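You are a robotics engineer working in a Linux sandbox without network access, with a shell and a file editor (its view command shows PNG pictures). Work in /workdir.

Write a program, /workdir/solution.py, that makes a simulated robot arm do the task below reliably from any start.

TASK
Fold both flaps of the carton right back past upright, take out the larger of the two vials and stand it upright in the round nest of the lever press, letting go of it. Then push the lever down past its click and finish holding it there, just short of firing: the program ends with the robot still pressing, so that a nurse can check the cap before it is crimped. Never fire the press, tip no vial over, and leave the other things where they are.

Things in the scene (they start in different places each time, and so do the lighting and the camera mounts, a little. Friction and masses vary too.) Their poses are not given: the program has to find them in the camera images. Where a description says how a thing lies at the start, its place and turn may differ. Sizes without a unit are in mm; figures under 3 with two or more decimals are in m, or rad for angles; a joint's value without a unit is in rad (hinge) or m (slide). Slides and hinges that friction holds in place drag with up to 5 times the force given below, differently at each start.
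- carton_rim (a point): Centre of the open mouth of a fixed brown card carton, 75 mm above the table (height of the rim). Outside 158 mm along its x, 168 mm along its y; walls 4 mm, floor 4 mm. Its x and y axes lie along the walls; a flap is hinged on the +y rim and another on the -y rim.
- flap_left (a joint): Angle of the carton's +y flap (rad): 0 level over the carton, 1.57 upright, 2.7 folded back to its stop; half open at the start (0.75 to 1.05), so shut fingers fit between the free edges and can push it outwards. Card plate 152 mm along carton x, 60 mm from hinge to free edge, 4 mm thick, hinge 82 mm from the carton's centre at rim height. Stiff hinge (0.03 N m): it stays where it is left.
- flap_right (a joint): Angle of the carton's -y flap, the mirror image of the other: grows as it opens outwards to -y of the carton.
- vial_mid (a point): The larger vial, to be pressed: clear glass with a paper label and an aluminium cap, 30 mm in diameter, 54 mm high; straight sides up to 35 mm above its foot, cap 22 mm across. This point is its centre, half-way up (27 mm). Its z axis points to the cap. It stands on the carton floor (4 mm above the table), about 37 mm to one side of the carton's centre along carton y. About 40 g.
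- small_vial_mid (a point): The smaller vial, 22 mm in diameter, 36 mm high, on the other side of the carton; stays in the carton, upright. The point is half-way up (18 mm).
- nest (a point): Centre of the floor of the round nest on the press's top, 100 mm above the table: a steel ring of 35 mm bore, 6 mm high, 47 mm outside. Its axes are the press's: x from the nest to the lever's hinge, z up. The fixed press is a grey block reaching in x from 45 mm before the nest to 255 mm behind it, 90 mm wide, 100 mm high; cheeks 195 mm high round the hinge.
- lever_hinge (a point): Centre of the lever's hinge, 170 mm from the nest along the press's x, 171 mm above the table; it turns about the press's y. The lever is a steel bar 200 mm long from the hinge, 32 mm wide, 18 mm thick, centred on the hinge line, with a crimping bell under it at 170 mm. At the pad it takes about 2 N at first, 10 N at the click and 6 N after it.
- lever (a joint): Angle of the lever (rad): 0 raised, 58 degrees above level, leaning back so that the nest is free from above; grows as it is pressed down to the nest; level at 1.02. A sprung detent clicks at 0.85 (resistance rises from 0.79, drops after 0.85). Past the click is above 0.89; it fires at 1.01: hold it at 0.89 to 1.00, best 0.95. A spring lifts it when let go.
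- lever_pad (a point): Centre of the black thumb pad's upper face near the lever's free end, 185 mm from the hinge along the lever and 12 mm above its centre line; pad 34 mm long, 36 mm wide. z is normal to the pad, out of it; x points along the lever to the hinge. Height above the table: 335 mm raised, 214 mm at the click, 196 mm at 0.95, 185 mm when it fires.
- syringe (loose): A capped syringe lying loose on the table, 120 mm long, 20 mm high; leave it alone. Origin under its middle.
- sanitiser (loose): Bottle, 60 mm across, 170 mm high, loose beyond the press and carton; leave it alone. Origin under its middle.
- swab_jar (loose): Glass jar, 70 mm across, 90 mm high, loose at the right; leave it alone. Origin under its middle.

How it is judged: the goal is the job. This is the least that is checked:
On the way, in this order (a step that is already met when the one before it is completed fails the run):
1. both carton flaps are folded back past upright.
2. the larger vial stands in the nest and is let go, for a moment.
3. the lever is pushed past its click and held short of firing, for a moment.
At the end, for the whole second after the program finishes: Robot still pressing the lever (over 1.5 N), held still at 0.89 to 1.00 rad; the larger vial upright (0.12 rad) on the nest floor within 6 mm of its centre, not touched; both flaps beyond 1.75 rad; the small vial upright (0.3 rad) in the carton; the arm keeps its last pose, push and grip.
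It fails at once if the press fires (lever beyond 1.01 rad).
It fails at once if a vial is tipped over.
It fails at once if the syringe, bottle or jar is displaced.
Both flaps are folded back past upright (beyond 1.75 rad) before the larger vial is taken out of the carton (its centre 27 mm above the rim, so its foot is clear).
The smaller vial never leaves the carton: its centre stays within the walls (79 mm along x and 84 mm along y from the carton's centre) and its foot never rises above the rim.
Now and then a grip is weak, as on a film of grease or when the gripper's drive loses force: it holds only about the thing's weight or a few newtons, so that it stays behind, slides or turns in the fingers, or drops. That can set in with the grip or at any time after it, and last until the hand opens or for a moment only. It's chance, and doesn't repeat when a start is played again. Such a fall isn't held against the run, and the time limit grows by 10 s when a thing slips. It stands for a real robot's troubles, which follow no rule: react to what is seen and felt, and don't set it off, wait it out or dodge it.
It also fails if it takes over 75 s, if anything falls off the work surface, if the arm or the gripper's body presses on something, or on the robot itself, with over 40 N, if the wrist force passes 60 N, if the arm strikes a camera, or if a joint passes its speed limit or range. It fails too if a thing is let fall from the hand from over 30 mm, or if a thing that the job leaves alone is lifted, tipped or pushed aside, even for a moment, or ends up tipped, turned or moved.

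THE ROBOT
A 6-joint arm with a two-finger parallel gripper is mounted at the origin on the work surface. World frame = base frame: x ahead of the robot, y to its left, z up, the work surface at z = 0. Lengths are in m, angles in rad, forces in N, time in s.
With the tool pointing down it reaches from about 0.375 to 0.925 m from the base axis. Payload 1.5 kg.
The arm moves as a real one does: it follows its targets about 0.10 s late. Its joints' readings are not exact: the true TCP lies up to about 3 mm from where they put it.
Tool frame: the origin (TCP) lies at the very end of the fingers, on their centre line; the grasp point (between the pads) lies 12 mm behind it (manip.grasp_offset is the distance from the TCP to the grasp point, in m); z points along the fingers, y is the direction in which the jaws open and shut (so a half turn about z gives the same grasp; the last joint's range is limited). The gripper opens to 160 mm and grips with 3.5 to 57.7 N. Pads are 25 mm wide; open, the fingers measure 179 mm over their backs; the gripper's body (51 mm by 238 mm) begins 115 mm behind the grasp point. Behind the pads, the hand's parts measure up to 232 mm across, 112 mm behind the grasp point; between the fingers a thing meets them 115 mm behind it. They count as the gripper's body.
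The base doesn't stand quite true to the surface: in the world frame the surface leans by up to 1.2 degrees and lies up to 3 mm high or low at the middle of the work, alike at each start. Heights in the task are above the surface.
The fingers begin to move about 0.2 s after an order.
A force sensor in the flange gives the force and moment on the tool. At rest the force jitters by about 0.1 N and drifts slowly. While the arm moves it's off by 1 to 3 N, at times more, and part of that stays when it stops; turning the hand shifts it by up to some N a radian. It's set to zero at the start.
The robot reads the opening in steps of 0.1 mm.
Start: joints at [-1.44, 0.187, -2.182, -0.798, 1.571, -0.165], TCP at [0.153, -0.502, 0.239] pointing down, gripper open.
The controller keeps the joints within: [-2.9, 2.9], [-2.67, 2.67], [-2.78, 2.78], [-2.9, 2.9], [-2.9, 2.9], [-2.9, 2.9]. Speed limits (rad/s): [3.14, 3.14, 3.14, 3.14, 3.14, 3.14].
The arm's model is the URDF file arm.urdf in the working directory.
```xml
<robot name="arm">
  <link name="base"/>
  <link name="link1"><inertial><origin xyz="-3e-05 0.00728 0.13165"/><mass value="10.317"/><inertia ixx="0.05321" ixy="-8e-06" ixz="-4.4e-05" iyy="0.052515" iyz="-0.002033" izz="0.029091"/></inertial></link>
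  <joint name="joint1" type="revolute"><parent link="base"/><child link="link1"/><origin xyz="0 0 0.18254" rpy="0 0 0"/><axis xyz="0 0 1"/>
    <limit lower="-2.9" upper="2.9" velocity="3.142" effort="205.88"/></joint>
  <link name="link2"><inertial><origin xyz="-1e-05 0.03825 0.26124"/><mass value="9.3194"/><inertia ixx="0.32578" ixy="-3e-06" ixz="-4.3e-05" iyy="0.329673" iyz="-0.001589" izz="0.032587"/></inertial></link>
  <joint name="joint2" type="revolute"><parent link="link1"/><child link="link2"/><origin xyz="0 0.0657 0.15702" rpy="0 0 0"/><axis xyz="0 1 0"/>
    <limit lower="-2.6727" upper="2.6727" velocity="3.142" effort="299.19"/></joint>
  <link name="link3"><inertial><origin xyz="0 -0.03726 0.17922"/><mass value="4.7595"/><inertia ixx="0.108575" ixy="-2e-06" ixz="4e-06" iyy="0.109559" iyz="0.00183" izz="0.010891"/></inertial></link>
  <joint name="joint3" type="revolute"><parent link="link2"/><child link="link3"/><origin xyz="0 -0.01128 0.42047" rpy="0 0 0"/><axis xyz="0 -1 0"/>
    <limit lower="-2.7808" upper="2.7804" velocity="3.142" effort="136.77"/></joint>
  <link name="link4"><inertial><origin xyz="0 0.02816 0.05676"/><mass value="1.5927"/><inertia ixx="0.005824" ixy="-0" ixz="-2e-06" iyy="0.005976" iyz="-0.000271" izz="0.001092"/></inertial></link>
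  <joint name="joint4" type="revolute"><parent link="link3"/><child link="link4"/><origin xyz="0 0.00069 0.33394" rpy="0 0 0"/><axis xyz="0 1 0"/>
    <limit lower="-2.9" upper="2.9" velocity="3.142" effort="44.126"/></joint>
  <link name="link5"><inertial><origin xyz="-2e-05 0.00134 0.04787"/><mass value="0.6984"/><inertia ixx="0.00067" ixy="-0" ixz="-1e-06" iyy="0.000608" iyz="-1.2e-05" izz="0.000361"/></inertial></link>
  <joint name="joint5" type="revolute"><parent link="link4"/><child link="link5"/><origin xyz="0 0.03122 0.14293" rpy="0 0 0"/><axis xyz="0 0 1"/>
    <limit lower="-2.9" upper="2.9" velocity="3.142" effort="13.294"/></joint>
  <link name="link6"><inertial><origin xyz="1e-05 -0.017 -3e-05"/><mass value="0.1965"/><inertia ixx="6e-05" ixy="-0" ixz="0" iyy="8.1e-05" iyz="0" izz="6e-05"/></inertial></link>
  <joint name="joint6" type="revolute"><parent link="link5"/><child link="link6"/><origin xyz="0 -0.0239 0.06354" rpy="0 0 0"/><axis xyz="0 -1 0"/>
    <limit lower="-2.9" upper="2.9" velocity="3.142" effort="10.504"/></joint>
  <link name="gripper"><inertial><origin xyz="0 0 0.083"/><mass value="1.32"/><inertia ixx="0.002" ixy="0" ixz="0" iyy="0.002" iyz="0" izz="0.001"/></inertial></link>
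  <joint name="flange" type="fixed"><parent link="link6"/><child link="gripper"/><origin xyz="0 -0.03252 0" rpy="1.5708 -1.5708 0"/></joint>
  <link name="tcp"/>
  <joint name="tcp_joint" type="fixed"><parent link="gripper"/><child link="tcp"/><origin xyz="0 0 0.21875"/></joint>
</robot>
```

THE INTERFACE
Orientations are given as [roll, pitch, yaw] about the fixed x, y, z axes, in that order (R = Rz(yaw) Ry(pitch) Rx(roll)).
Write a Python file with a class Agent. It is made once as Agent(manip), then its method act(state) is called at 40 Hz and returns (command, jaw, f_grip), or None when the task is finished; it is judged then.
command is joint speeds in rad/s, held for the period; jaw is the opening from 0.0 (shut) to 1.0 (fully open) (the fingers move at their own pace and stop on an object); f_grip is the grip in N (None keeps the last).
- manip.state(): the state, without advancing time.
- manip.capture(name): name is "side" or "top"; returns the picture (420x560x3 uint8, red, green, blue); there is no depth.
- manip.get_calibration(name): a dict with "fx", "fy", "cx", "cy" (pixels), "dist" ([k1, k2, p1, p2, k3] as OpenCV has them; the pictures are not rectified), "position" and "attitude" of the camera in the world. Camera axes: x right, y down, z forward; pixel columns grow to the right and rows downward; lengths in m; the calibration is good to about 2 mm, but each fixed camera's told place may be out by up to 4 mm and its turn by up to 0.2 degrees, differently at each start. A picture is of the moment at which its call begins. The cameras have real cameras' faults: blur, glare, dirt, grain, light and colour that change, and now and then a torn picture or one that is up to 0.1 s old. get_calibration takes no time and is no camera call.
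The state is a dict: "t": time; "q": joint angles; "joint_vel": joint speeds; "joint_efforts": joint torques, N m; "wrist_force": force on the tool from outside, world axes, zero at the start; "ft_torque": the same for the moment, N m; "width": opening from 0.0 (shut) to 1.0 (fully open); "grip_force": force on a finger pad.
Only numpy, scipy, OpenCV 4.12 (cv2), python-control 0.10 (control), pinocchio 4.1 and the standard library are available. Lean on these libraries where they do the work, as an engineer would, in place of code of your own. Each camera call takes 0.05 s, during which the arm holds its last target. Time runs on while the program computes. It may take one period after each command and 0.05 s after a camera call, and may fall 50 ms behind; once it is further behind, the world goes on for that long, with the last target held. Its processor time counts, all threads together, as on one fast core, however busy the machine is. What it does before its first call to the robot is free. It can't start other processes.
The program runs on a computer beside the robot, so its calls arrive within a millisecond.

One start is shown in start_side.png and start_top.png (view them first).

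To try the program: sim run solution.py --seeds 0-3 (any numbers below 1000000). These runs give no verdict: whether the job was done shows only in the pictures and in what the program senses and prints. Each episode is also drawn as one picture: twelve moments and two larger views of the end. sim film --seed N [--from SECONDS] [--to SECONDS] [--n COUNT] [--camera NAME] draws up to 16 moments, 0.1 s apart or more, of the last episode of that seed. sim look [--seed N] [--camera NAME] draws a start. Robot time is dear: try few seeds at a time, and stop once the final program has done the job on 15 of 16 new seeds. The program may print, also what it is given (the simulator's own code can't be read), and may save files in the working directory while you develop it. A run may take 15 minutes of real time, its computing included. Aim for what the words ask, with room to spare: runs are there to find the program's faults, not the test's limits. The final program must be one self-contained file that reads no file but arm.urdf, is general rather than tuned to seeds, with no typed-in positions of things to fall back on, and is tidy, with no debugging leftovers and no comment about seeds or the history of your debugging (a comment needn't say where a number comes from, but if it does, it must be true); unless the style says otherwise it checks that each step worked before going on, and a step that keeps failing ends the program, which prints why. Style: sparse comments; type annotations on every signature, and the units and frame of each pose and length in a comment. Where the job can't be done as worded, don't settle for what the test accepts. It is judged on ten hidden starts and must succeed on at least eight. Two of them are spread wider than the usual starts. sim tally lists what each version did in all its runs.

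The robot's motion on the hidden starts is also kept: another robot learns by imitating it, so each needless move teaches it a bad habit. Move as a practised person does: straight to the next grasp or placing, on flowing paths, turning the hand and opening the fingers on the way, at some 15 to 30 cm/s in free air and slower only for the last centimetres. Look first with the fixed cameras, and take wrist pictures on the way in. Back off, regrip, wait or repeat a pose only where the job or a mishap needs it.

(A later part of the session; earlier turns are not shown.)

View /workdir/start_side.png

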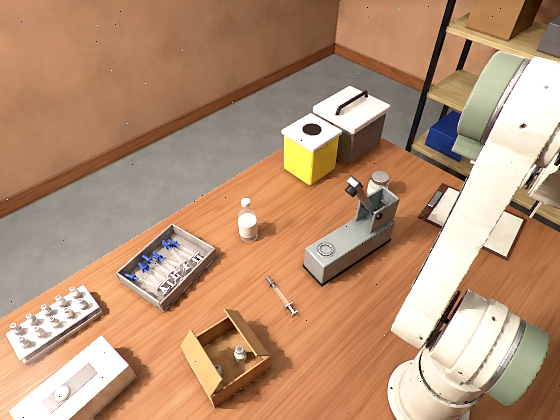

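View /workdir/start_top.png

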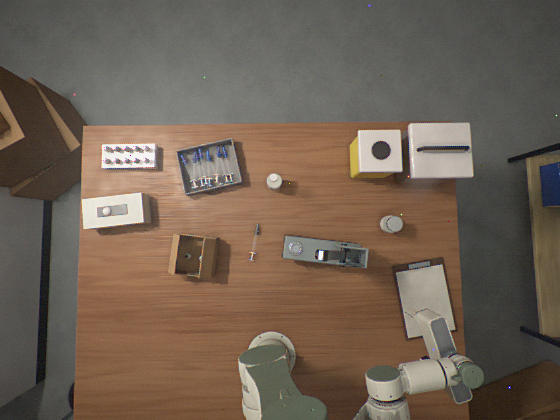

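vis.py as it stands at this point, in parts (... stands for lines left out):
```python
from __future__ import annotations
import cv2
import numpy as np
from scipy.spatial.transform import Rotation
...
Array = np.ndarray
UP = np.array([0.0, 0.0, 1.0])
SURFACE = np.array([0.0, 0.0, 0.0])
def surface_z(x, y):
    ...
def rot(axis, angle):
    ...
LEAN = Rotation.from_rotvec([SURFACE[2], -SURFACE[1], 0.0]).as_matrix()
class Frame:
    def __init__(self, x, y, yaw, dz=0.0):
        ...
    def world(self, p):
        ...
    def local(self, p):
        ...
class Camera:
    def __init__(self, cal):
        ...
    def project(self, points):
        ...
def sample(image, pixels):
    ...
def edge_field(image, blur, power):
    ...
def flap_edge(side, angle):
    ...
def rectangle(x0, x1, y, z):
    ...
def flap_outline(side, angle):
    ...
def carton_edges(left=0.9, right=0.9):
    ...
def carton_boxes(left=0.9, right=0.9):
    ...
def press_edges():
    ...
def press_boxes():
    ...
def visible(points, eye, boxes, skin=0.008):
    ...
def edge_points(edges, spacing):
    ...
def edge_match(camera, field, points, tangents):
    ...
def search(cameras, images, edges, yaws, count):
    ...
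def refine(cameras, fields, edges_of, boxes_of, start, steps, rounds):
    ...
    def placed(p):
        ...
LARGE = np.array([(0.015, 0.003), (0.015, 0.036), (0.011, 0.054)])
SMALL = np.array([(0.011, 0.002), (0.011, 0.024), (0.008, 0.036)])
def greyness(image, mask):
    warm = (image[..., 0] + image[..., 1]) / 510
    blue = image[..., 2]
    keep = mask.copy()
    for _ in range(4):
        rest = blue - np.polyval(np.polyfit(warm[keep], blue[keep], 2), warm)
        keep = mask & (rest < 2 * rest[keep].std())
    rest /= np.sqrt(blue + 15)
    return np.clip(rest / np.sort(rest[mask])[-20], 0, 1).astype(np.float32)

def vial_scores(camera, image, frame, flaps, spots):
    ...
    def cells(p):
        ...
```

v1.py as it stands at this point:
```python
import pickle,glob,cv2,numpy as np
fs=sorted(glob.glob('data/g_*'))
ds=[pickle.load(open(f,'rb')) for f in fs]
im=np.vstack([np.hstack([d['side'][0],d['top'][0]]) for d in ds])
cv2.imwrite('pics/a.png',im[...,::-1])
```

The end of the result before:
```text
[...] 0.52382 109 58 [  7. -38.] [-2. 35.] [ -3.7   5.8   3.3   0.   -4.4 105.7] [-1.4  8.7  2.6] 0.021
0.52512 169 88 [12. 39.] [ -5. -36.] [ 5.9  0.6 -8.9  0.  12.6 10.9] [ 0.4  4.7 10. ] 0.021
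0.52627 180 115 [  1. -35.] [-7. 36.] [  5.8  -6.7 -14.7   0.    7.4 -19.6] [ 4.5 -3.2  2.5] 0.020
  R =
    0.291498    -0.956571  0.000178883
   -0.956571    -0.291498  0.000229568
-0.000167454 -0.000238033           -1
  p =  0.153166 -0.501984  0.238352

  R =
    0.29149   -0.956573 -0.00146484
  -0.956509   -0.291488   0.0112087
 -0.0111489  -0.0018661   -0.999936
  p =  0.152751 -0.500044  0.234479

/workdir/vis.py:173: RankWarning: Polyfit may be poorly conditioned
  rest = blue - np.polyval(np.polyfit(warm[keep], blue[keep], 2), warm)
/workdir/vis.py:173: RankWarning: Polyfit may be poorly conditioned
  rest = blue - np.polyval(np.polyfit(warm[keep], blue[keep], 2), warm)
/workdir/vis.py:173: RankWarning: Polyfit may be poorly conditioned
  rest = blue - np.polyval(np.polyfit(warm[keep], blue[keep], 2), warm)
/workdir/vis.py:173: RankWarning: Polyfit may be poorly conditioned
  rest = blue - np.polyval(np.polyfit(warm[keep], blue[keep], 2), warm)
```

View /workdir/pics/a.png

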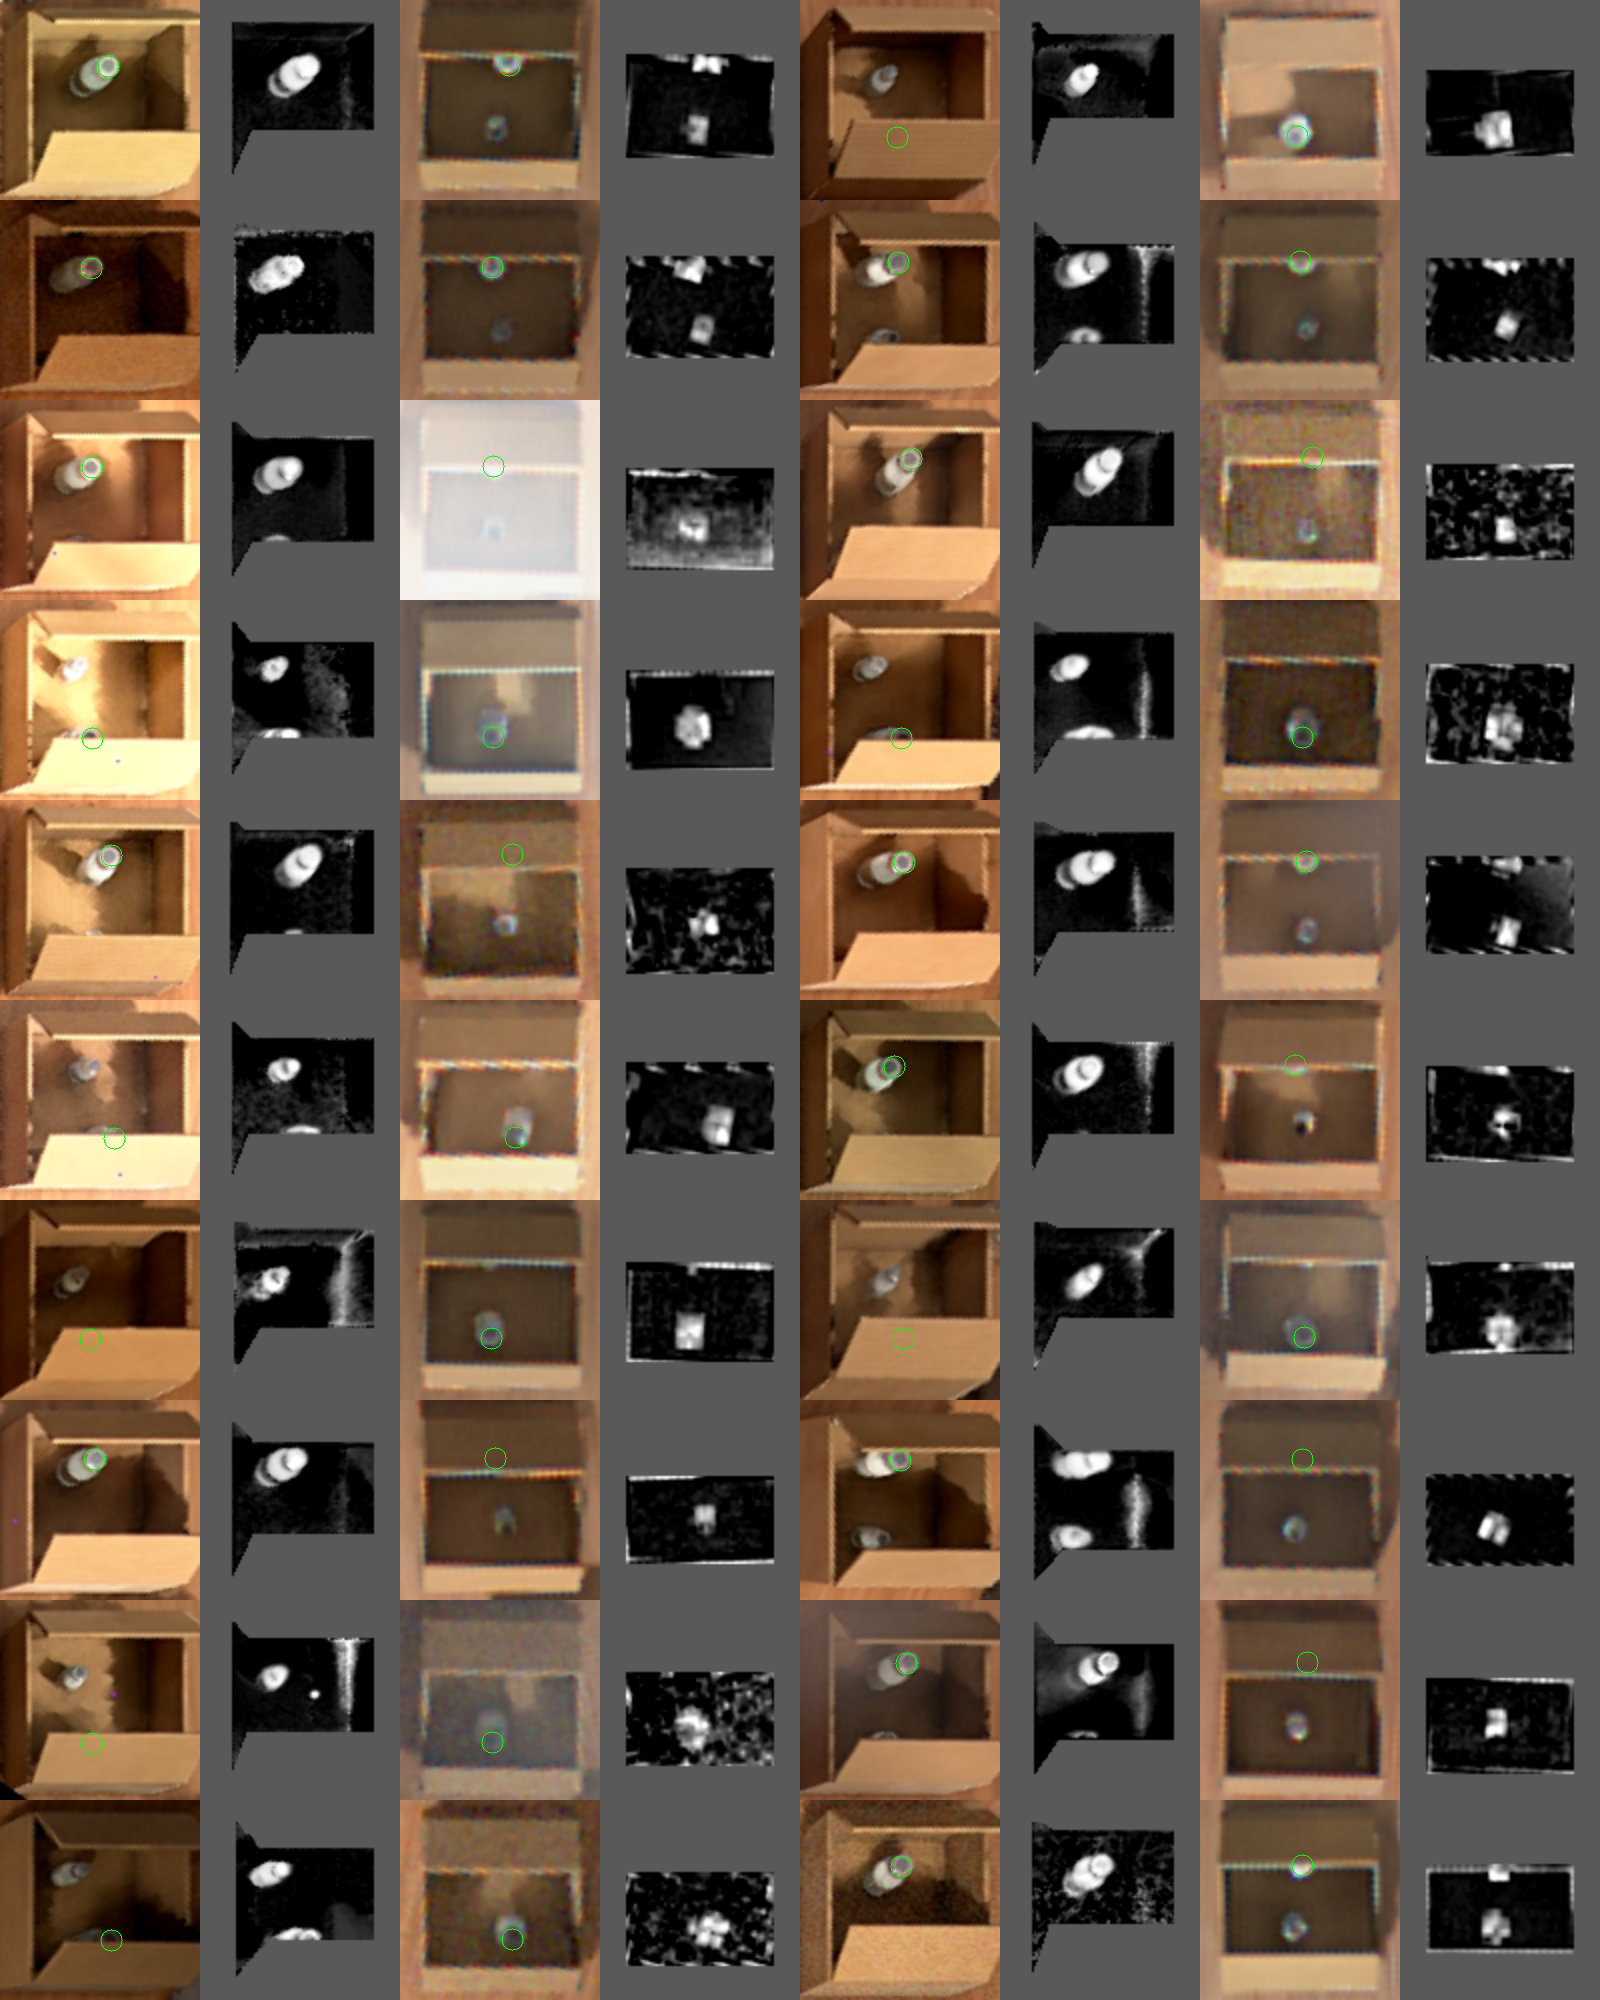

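```bash
cd /workdir; sed -i 's/^SURFACE = .*/SURFACE = np.array([-0.005, 0.005, 0.008])/; s/warm = (image\[..., 0\] + image\[..., 1\]) \/ 510/warm = image[..., :2].mean(-1, dtype=float) \/ 255/' vis.py
cat > mot.py <<'E'
import pinocchio as pin, pickle
DT=0.025
def tool_axes(pose):
    return Rotation.from_euler("xyz",[np.pi,pose[4],pose[3]]).as_matrix()
class Arm:
    def __init__(s):
        s.model=pin.buildModelFromUrdf('arm.urdf'); s.data=s.model.createData(); s.tcp=s.model.getFrameId('tcp')
    def forward(s,q):
        pin.framesForwardKinematics(s.model,s.data,q); return s.data.oMf[s.tcp].copy()
    def inverse(s,pose,q):
        R=tool_axes(pose)
        for _ in range(4):
            T=s.forward(q); e=np.r_[pose[:3]-T.translation,pin.log3(R@T.rotation.T)]
            J=pin.computeFrameJacobian(s.model,s.data,q,s.tcp,pin.LOCAL_WORLD_ALIGNED)
            q=q+J.T@np.linalg.solve(J@J.T+1e-6*np.eye(6),e)
        return q
METRIC=np.array([1,1,1,.2,.2])
def trajectory(start,legs,accel=0.9):
    corners=np.array([start]+[l[0] for l in legs])*METRIC
    length=np.linalg.norm(np.diff(corners,axis=0),axis=1)+1e-9
    heading=np.diff(corners,axis=0)/length[:,None]
    pts,caps=[corners[:1]],[[0.0]]
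    for i,(_,speed,blend) in enumerate(legs):
        last=i==len(legs)-1
        r=0 if last else min(blend,length[i]*(0.9 if i==0 else .49),length[i+1]*.49)
        a,b=pts[-1][-1],corners[i+1]-r*heading[i]
        n=int(np.linalg.norm(b-a)/0.001)+3
        pts.append(np.linspace(a,b,n+1)[1:]); caps.append(np.full(n,speed))
        if r>0:
            u=np.linspace(0,1,int(r/0.0005)+4)[1:,None]
            pts.append((1-u)**2*b+2*u*(1-u)*corners[i+1]+u*u*(corners[i+1]+r*heading[i+1])); caps.append(speed+(legs[i+1][1]-speed)*u[:,0])
    path,v=np.vstack(pts),np.concatenate(caps)
    d=np.diff(path,axis=0); ds=np.linalg.norm(d,axis=1)+1e-12
    bend=np.linalg.norm(np.diff(d/ds[:,None],axis=0),axis=1)/((ds[1:]+ds[:-1])/2)
    v[1:-1]=np.minimum(v[1:-1],np.sqrt(accel/(bend+1e-9))); v[-1]=0
    s=2*accel*np.r_[0,np.cumsum(ds)]
    v2=np.minimum(np.minimum.accumulate(v*v-s)+s,np.minimum.accumulate((v*v+s)[::-1])[::-1]-s)
    v=np.sqrt(np.maximum(v2,0))
    t=np.r_[0,np.cumsum(2*ds/(v[1:]+v[:-1]+1e-9))]
    ticks=np.arange(-2*DT,t[-1]+4*DT,DT)
    out=np.array([np.convolve(np.interp(ticks,t,c),np.ones(4)/4,'valid') for c in path.T]).T
    return out/METRIC
class Agent:
    def __init__(s,m):
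        s.m=m; s.arm=Arm(); s.g=s.job(); s.log=[]; s.pics={}; s.jaw=.16; s.grip=20.; s.tag=''
    def act(s,st):
        s.st=st
        r=next(s.g,None)
        if r is None:
            pickle.dump(dict(log=s.log,pics=s.pics,cal=s.cal,info=s.info),open('data/r_%.5f.pkl'%s.cal['top']['position'][0],'wb'))
        return r
    def step(s,pose):
        q=s.arm.inverse(pose,s.q); v=(q-s.q)/DT
        s.log.append(dict(s.st,qc=s.q,pose=s.pose,p=s.arm.forward(s.st['q']).translation.copy(),tag=s.tag))
        s.q=q; s.pose=pose
        yield v,s.jaw/.16,s.grip
    def move(s,legs,until=None):
        for p in trajectory(s.pose,legs):
            yield from s.step(p)
            if until and until(): return True
    def wait(s,t):
        for _ in range(round(t/DT)): yield from s.step(s.pose)
    def snap(s,k):
        s.pics[k]=dict({n:s.m.capture(n) for n in s.cal},q=s.m.state()['q'])
    def job(s):
        m=s.m; s.cal={n:m.get_calibration(n) for n in('side','top')}; cams={n:Camera(c) for n,c in s.cal.items()}
        ims={n:np.median([m.capture(n) for _ in range(3)],0).astype(np.float32) for n in cams}; s.pics['start']=ims
        co={n:cv2.GaussianBlur(edge_field(ims[n],0.8,1.0),(0,0),0.8) for n in cams}; fi={n:edge_field(ims[n],0.7,0.75) for n in cams}
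        R={}
        for nm,E,B,yaws,ex in(('c',carton_edges,carton_boxes,np.arange(-15,15)*np.pi/30,[.9,.9]),('p',press_edges,press_boxes,np.arange(-40,40)*np.pi/40,[])):
            r=max([refine(cams,co,E,B,[*p,0,*ex],[.003,.003,.03,0]+[.08]*len(ex),5) for p in search(cams,ims,E(),yaws,6)],key=lambda x:x[1])[0]
            R[nm]={n:refine(cams,{n:fi[n]},E,B,r,[.0015,.0015,.012,0]+[.04]*len(ex),12)[0] for n in cams}
        pc=R['c']; spots=np.array([(x,y,0) for x in np.arange(-.035,.035,.001) for y in np.arange(-.06,.06,.001) if abs(y)>.018])
        S=sum(vial_scores(cams[n],ims[n],Frame(*pc[n][:4]),pc[n][4:],spots)[0] for n in cams); H=[]
        for sd in(1,-1):
            a=np.where(spots[:,1]*sd>0,S[0],-1e9); b=np.where(spots[:,1]*sd<0,S[1],-1e9)
            H.append((a.max()+b.max(),spots[a.argmax()]))
        vial=max(H,key=lambda h:h[0])[1]
        C=Frame(*(.6*pc['top']+.4*pc['side'])[:3]); P=Frame(*(.6*R['p']['top']+.4*R['p']['side'])[:3]); s.info=dict(R=R,vial=vial)
        s.q=np.array(s.st['q']); T=s.arm.forward(s.q); y0=np.arctan2(T.rotation[1,0],T.rotation[0,0])
        s.pose=np.r_[T.translation,y0,0]
        cy=C.yaw-np.pi/2
        c=lambda x,y,z:np.r_[C.world([x,y,z]),cy,0]
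        p=lambda x,y,z:np.r_[P.world([x,y,z]),P.yaw,0]
        s.jaw=0; s.tag='go'
        via=p(.1,-.1,.41)
        yield from s.move([(via,.3,.15),(c(0,0,.2),.3,.06),(c(0,0,.092),.2,.02),(c(0,-.03,.092),.12,.01),(c(0,-.066,.113),.1,.02),(c(0,-.099,.102),.08,0)])
        s.tag='flap2'
        yield from s.move([(c(0,.03,.092),.22,.01),(c(0,.066,.113),.1,.02),(c(0,.099,.102),.08,0)])
        yield from s.wait(.1); s.snap('flaps'); s.tag='reach'
        s.jaw=.06
        yield from s.move([(c(*vial[:2],.1),.2,.03),(c(*vial[:2],.017),.12,0)])
        s.jaw=0; s.tag='close'
        yield from s.wait(1); s.snap('grasp'); s.tag='carry'
        yield from s.move([(c(*vial[:2],.18),.25,.04),(p(0,0,.18),.3,.04),(p(0,0,.13),.15,0)])
        s.tag='hover'; yield from s.wait(.6); s.snap('hover'); yield from s.wait(.1)
        f0=s.st['wrist_force'].copy(); s.tag='down'
        yield from s.move([(p(0,0,.1),.015,0)],lambda:s.st['wrist_force'][2]-f0[2]>2)
        s.tag='touch'; yield from s.wait(.6); s.snap('down')
        z=P.local(s.arm.forward(s.st['q']).translation); print(z,s.st['wrist_force']-f0)
        if z[2]>.1165: return
        s.jaw=.06; yield from s.wait(.6); s.tag='up'
        def pad(a):
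            e=np.radians(58)-a
            return p(.17-.185*np.cos(e)+.012*np.sin(e)+.0105,0,.171+.185*np.sin(e)+.012*np.cos(e))
        s.jaw=.06
        def sh():
            if s.pose[2]>.17: s.jaw=0
        yield from s.move([(p(0,0,.385),.25,.04),(p(.11,0,.385),.2,.03),(pad(-.08),.1,0)],sh)
        s.snap('lever'); s.tag='lever'
        yield from s.move([(pad(a),.08 if a<.7 else .03,.01) for a in np.linspace(0,.94,12)])
        s.tag='hold'; yield from s.wait(.6); s.snap('end')
E
cat vis.py mot.py > proto.py; sim run proto.py --seeds 0-1; ls pics data | grep -v g_
```

```text
seed 0: ran (15.82 s, 0.33 s of it while the program computed)
  peaks (forces smoothed over 0.04 s; joint_speed as a share of its limit): {'wrist_N': 19.17, 'joint_speed': 0.34}
  printed:
    [0.00273156 0.00415841 0.1244817 ] [-2.45751058  0.54786065  8.16983311]
seed 1: ran (16.12 s, 0.32 s of it while the program computed)
  peaks (forces smoothed over 0.04 s; joint_speed as a share of its limit): {'wrist_N': 7.73, 'joint_speed': 0.26}
  printed:
    [0.00094078 0.00439388 0.11757339] [-0.42315026  0.38019642  6.17566687]
seed 0 drawn, picture: /workdir/pics/film_22_0.png
seed 1 drawn, picture: /workdir/pics/film_22_1.png
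2 run
data:
r_0.48818.pkl
r_0.50314.pkl

pics:
a.png
film_22_0.png
film_22_1.png
look_1.png
```

View /workdir/pics/film_22_0.png

```bash
cd /workdir; python3 -c "import matplotlib" ; cat > plot.py <<'E'
import pickle,sys,numpy as np,cv2
def plot(t,Y,title,tags,W=1500,H=210):
    im=np.full((H,W,3),255,np.uint8); lo,hi=Y.min(),Y.max()+1e-9
    X=lambda t:(50+(t-t0)/(t1-t0)*(W-60)); t0,t1=t[0],t[-1]; V=lambda y:(H-15-(y-lo)/(hi-lo)*(H-30))
    for y in list(np.linspace(lo,hi,5))+[0]:
        cv2.line(im,(50,int(V(y))),(W,int(V(y))),(220,)*3 if y else (150,)*3); cv2.putText(im,'%.3g'%y,(0,int(V(y))),0,.4,(0,0,0))
    for s in range(int(t0)+1,int(t1)+1): cv2.putText(im,str(s),(int(X(s)),H-2),0,.4,(0,0,0))
    for i in range(1,len(t)):
        if tags[i]!=tags[i-1]: cv2.line(im,(int(X(t[i])),0),(int(X(t[i])),H),(200,)*3); cv2.putText(im,tags[i],(int(X(t[i])),24),0,.35,(0,0,0))
    for y,c in zip(Y.T,[(0,0,255),(0,160,0),(255,0,0),(0,160,200),(200,0,200),(0,0,0)]): cv2.polylines(im,[np.c_[X(t),V(y)].astype(np.int32)],False,c,1,cv2.LINE_AA)
    cv2.putText(im,title,(60,12),0,.45,(0,0,0)); return im
out=[]
for f in sys.argv[1:]:
    f,*r=f.split(':'); L=pickle.load(open(f,'rb'))['log']
    if r: L=[l for l in L if float(r[0])<=l['t']<=float(r[1])]
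    g=lambda k:np.array([l[k] for l in L]); t=g('t'); tg=g('tag')
    out+=[plot(t,g('wrist_force'),f+' F',tg),plot(t,g('ft_torque'),'M',tg),plot(t[4:],(g('p')[4:]-g('pose')[:-4,:3])*1e3,'err',tg[4:]),plot(t,np.c_[np.minimum(g('width')*160,70),g('grip_force')],'w',tg,H=130)]
cv2.imwrite('pics/p.png',np.vstack(out))
E
python3 plot.py data/r_*
cat > v3.py <<'E'
from proto import *
import sys
rows=[]; A=Arm()
for f in sys.argv[1:]:
    d=pickle.load(open(f,'rb')); r=[]
    for k,n,w in(('flaps','side',70),('flaps','top',60),('grasp','side',60),('hover','side',25),('down','side',25)):
        c=Camera(d['cal'][n]).project(A.forward(d['pics'][k]['q']).translation).astype(int)-w; s=190/w
        r.append(cv2.warpAffine(d['pics'][k][n],np.array([[s,0,-s*c[0]],[0,s,-s*c[1]]]),(380,380),flags=cv2.INTER_CUBIC))
    rows.append(np.hstack(r))
cv2.imwrite('pics/a.png',np.vstack(rows)[...,::-1])
E
python3 v3.py data/r_*
```

View /workdir/pics/p.png

View /workdir/pics/a.png

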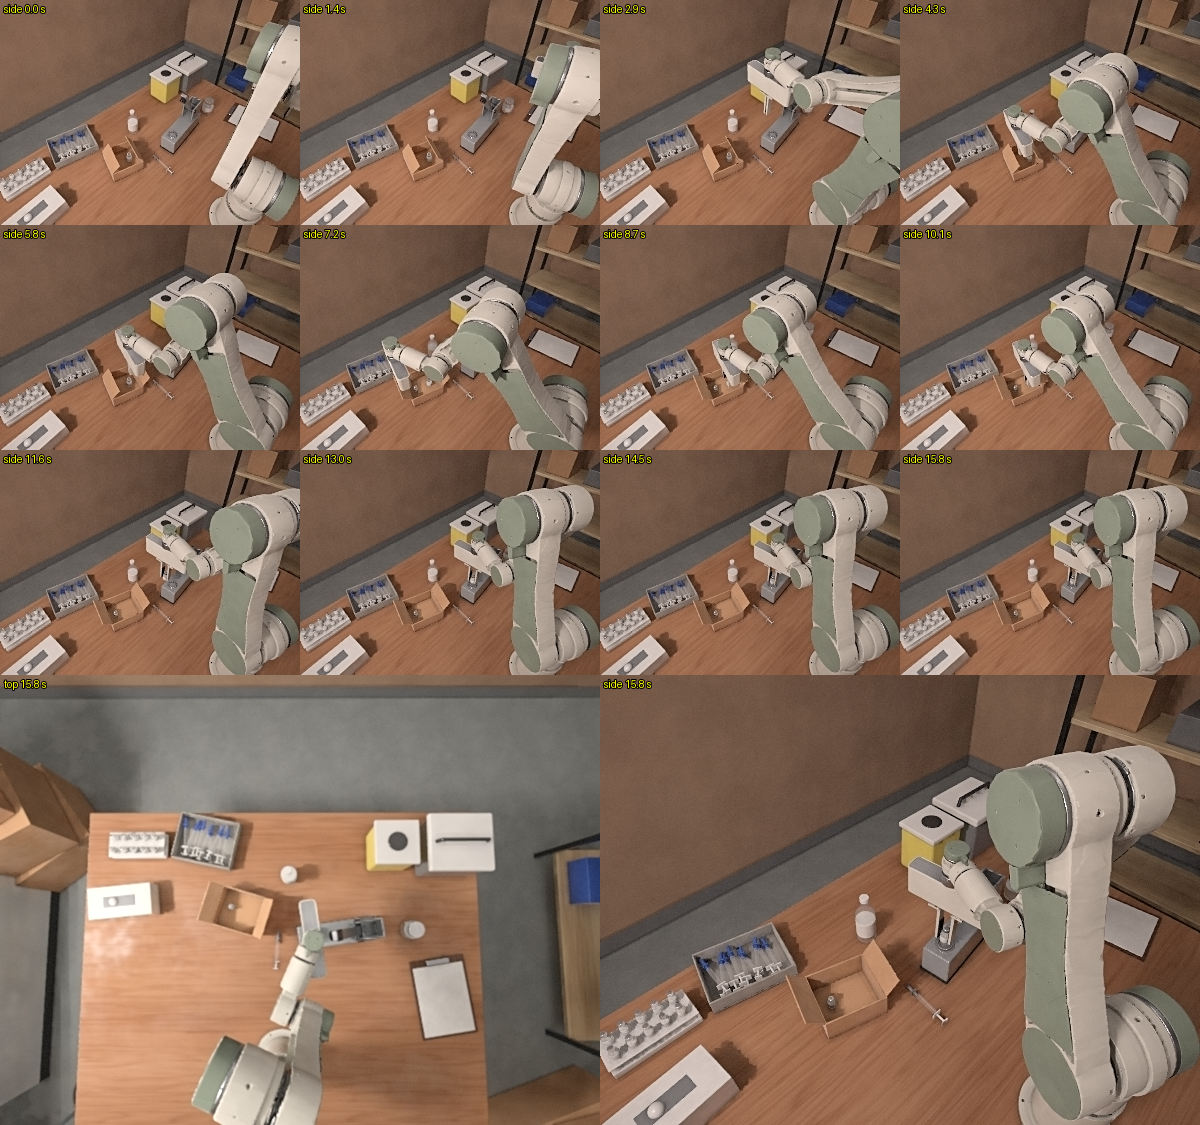

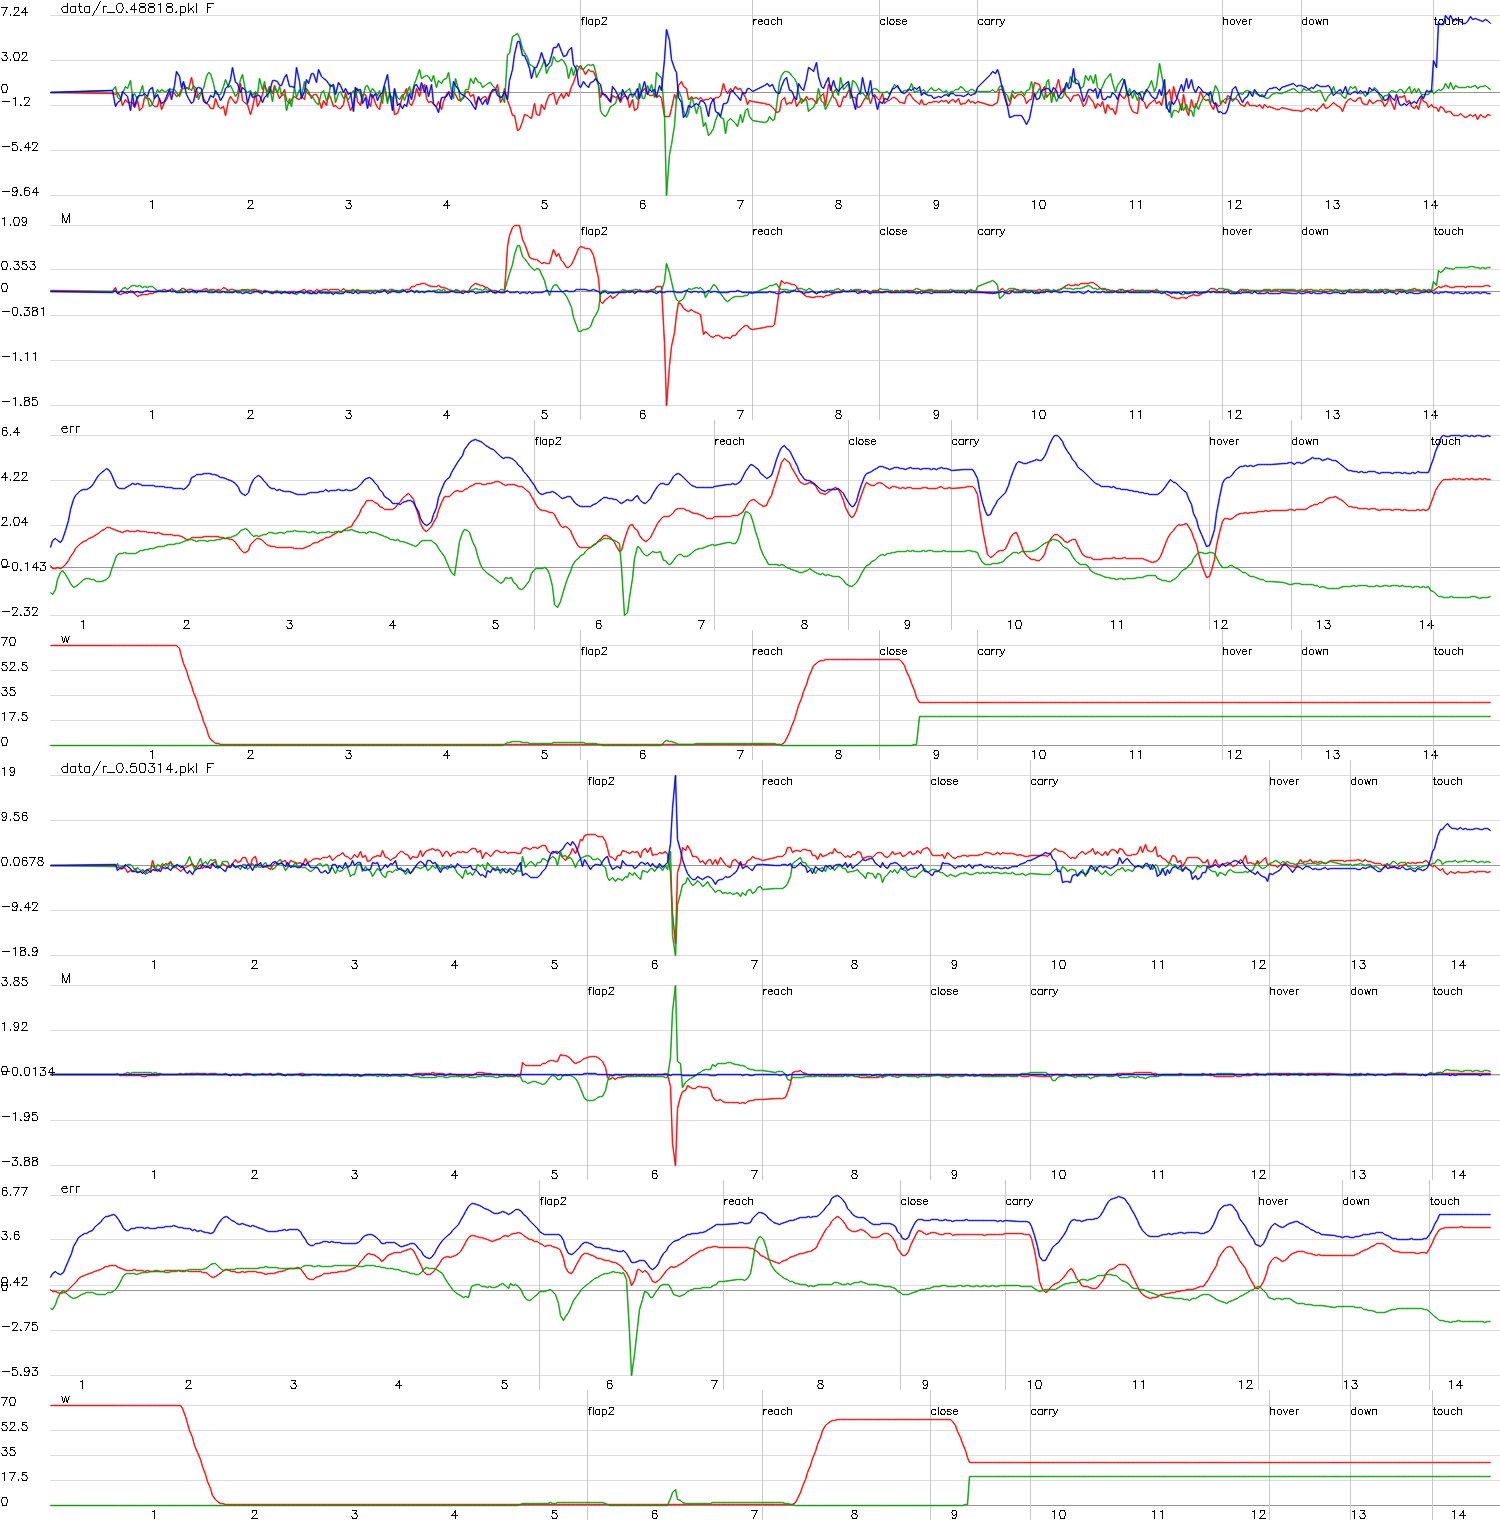

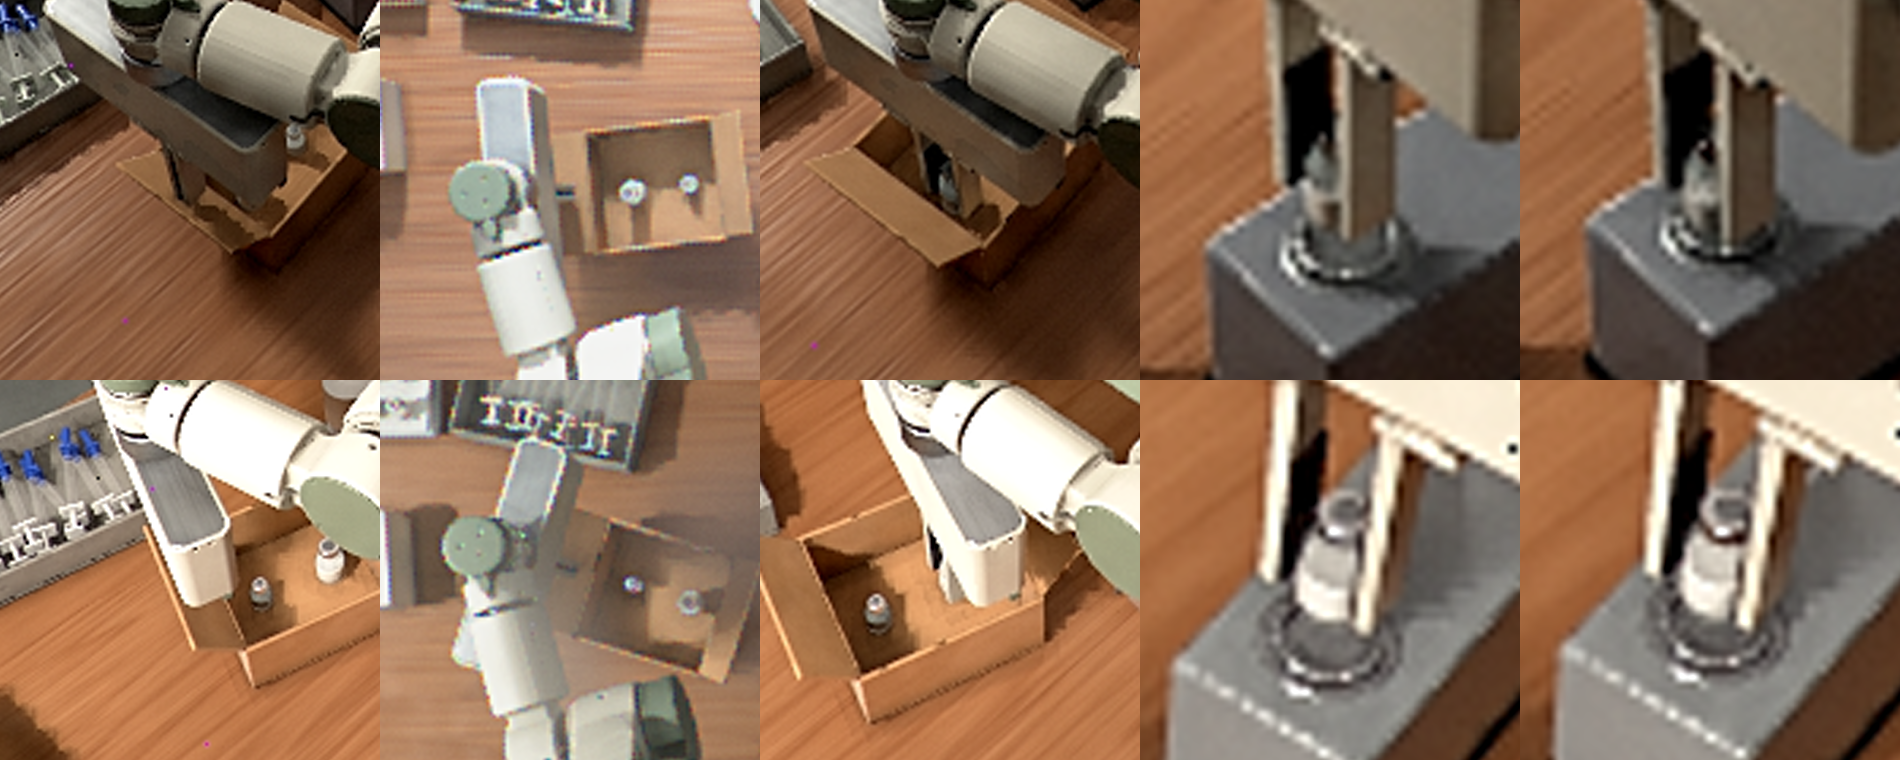

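```bash
cd /workdir; cat > t3.py <<'E'
import pickle,glob,numpy as np
np.set_printoptions(precision=2,suppress=True,linewidth=200)
q0=np.array([-1.44, 0.187, -2.182, -0.798, 1.571, -0.165])
for f in glob.glob('data/r_*'):
    L=pickle.load(open(f,'rb'))['log']; off=q0-L[0]['qc']
    for i,l in enumerate(L):
        if i<3 or i==len(L)-1 or (L[i+1]['tag']!=l['tag'] and l['tag'] in('close','hover')) or i==len(L)-40:
            print('%.2f'%l['t'],l['tag'],(l['q']-l['qc']-off)*1e3,l['wrist_force'],l['ft_torque']*1e3,l['width']*160)
E
python3 t3.py
cat > t4.py <<'E'
from vis import *
import pickle,glob
res=pickle.load(open('res.pkl','rb'))
V={'0.48543':(8,-35),'0.49347':(-1,-39),'0.49522':(-8,-34),'0.49625':(11,-43),'0.50314':(5,-39),'0.51912':(-5,-42),'0.50776':(-6,-35)}
a=[];b=[]
for k,v in V.items():
    f='data/g_%s.pkl'%k; d=pickle.load(open(f,'rb')); cam=Camera(d['cal']['side']); im=np.median(d['side'],0).astype(np.float32)
    for o,c in((a,Frame(*res[f,'c'][:4]).world([v[0]/1e3,v[1]/1e3,.03])),(b,Frame(*res[f,'p'][:4]).world([0,0,.1]))):
        w=c-cam.eye; w/=np.linalg.norm(w); r=np.cross(w,UP); r/=np.linalg.norm(r); u=np.cross(w,r)
        g=np.linspace(-.04,.04,240); X,Y=np.meshgrid(g,g)
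        o.append(cv2.remap(im,cam.project(c+X[...,None]*r+Y[...,None]*u).astype(np.float32),None,cv2.INTER_LANCZOS4).clip(0,255))
        print(k,np.degrees(np.arcsin(-w[2])).round(),end=' ')
cv2.imwrite('pics/a.png',np.vstack([np.hstack(a),np.hstack(b)])[...,::-1].astype(np.uint8))
E
python3 t4.py
```

View /workdir/pics/a.png

```text
0.00 go [-0.19  5.5   0.43  6.04 -0.2  -0.18] [0. 0. 0.] [12.66  8.44  4.77] 159.93998499624905
0.64 go [-0.42  7.04 12.58 27.83 -0.21 -0.51] [-0.09  0.17  0.13] [-3.87 -0.62 -7.49] 159.93998499624905
0.67 go [-0.82  7.59 12.5  26.79 -0.18 -1.16] [-0.19  0.56 -1.33] [62.88  2.73 10.98] 159.93998499624905
9.44 close [-0.21 -0.63  0.84 -0.14 -0.11 -0.23] [-1.1   0.06 -0.12] [  2.53   9.79 -20.32] 29.407351837959492
12.74 hover [-0.22 -0.63  0.47  0.22 -0.19 -0.18] [-1.69 -0.07  0.63] [ 13.5   19.86 -21.83] 29.407351837959492
13.72 down [-0.42 -3.03  1.18  3.92 -0.19 -0.34] [-1.61  0.03 -0.78] [ 26.61  -3.68 -15.9 ] 29.407351837959492
14.69 touch [-0.42 -1.05  1.74 -2.06 -0.42 -0.25] [-2.15  0.28  6.49] [ 88.33 387.37 -33.43] 29.407351837959492
0.00 go [-0.22  5.47  0.48  6.07 -0.21 -0.28] [0. 0. 0.] [-0.08 -1.09  0.66] 159.93998499624905
0.65 go [-0.35  7.15 12.56 27.66 -0.2  -0.43] [-0.06 -0.16  0.12] [-8.09  0.51 -9.16] 159.93998499624905
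0.68 go [-0.73  7.77 12.5  26.59 -0.19 -0.91] [-0.51  0.32 -1.16] [51.2  10.73  8.98] 159.93998499624905
9.78 close [-0.16 -0.59  1.02 -0.29 -0.17 -0.23] [ 1.87 -1.95  1.12] [-72.31  48.92  -5.62] 29.407351837959492
12.97 hover [-0.2  -0.19  0.43  0.35 -0.24 -0.19] [ 1.04  0.24 -0.7 ] [ 29.05 -33.95  10.82] 29.407351837959492
13.43 down [-0.29 -4.78  2.58  6.14 -0.21 -0.22] [-0.16  0.75 -0.49] [55.12 12.65  3.71] 29.407351837959492
14.40 touch [-0.39 -0.81  2.08 -3.44 -0.45 -0.37] [-1.21  0.66  7.44] [ 49.65 135.21  -0.22] 29.407351837959492
0.48543 61.0 0.48543 52.0 0.49347 60.0 0.49347 49.0 0.49522 64.0 0.49522 49.0 0.49625 59.0 0.49625 51.0 0.50314 57.0 0.50314 51.0 0.51912 61.0 0.51912 51.0 0.50776 64.0 0.50776 47.0
```

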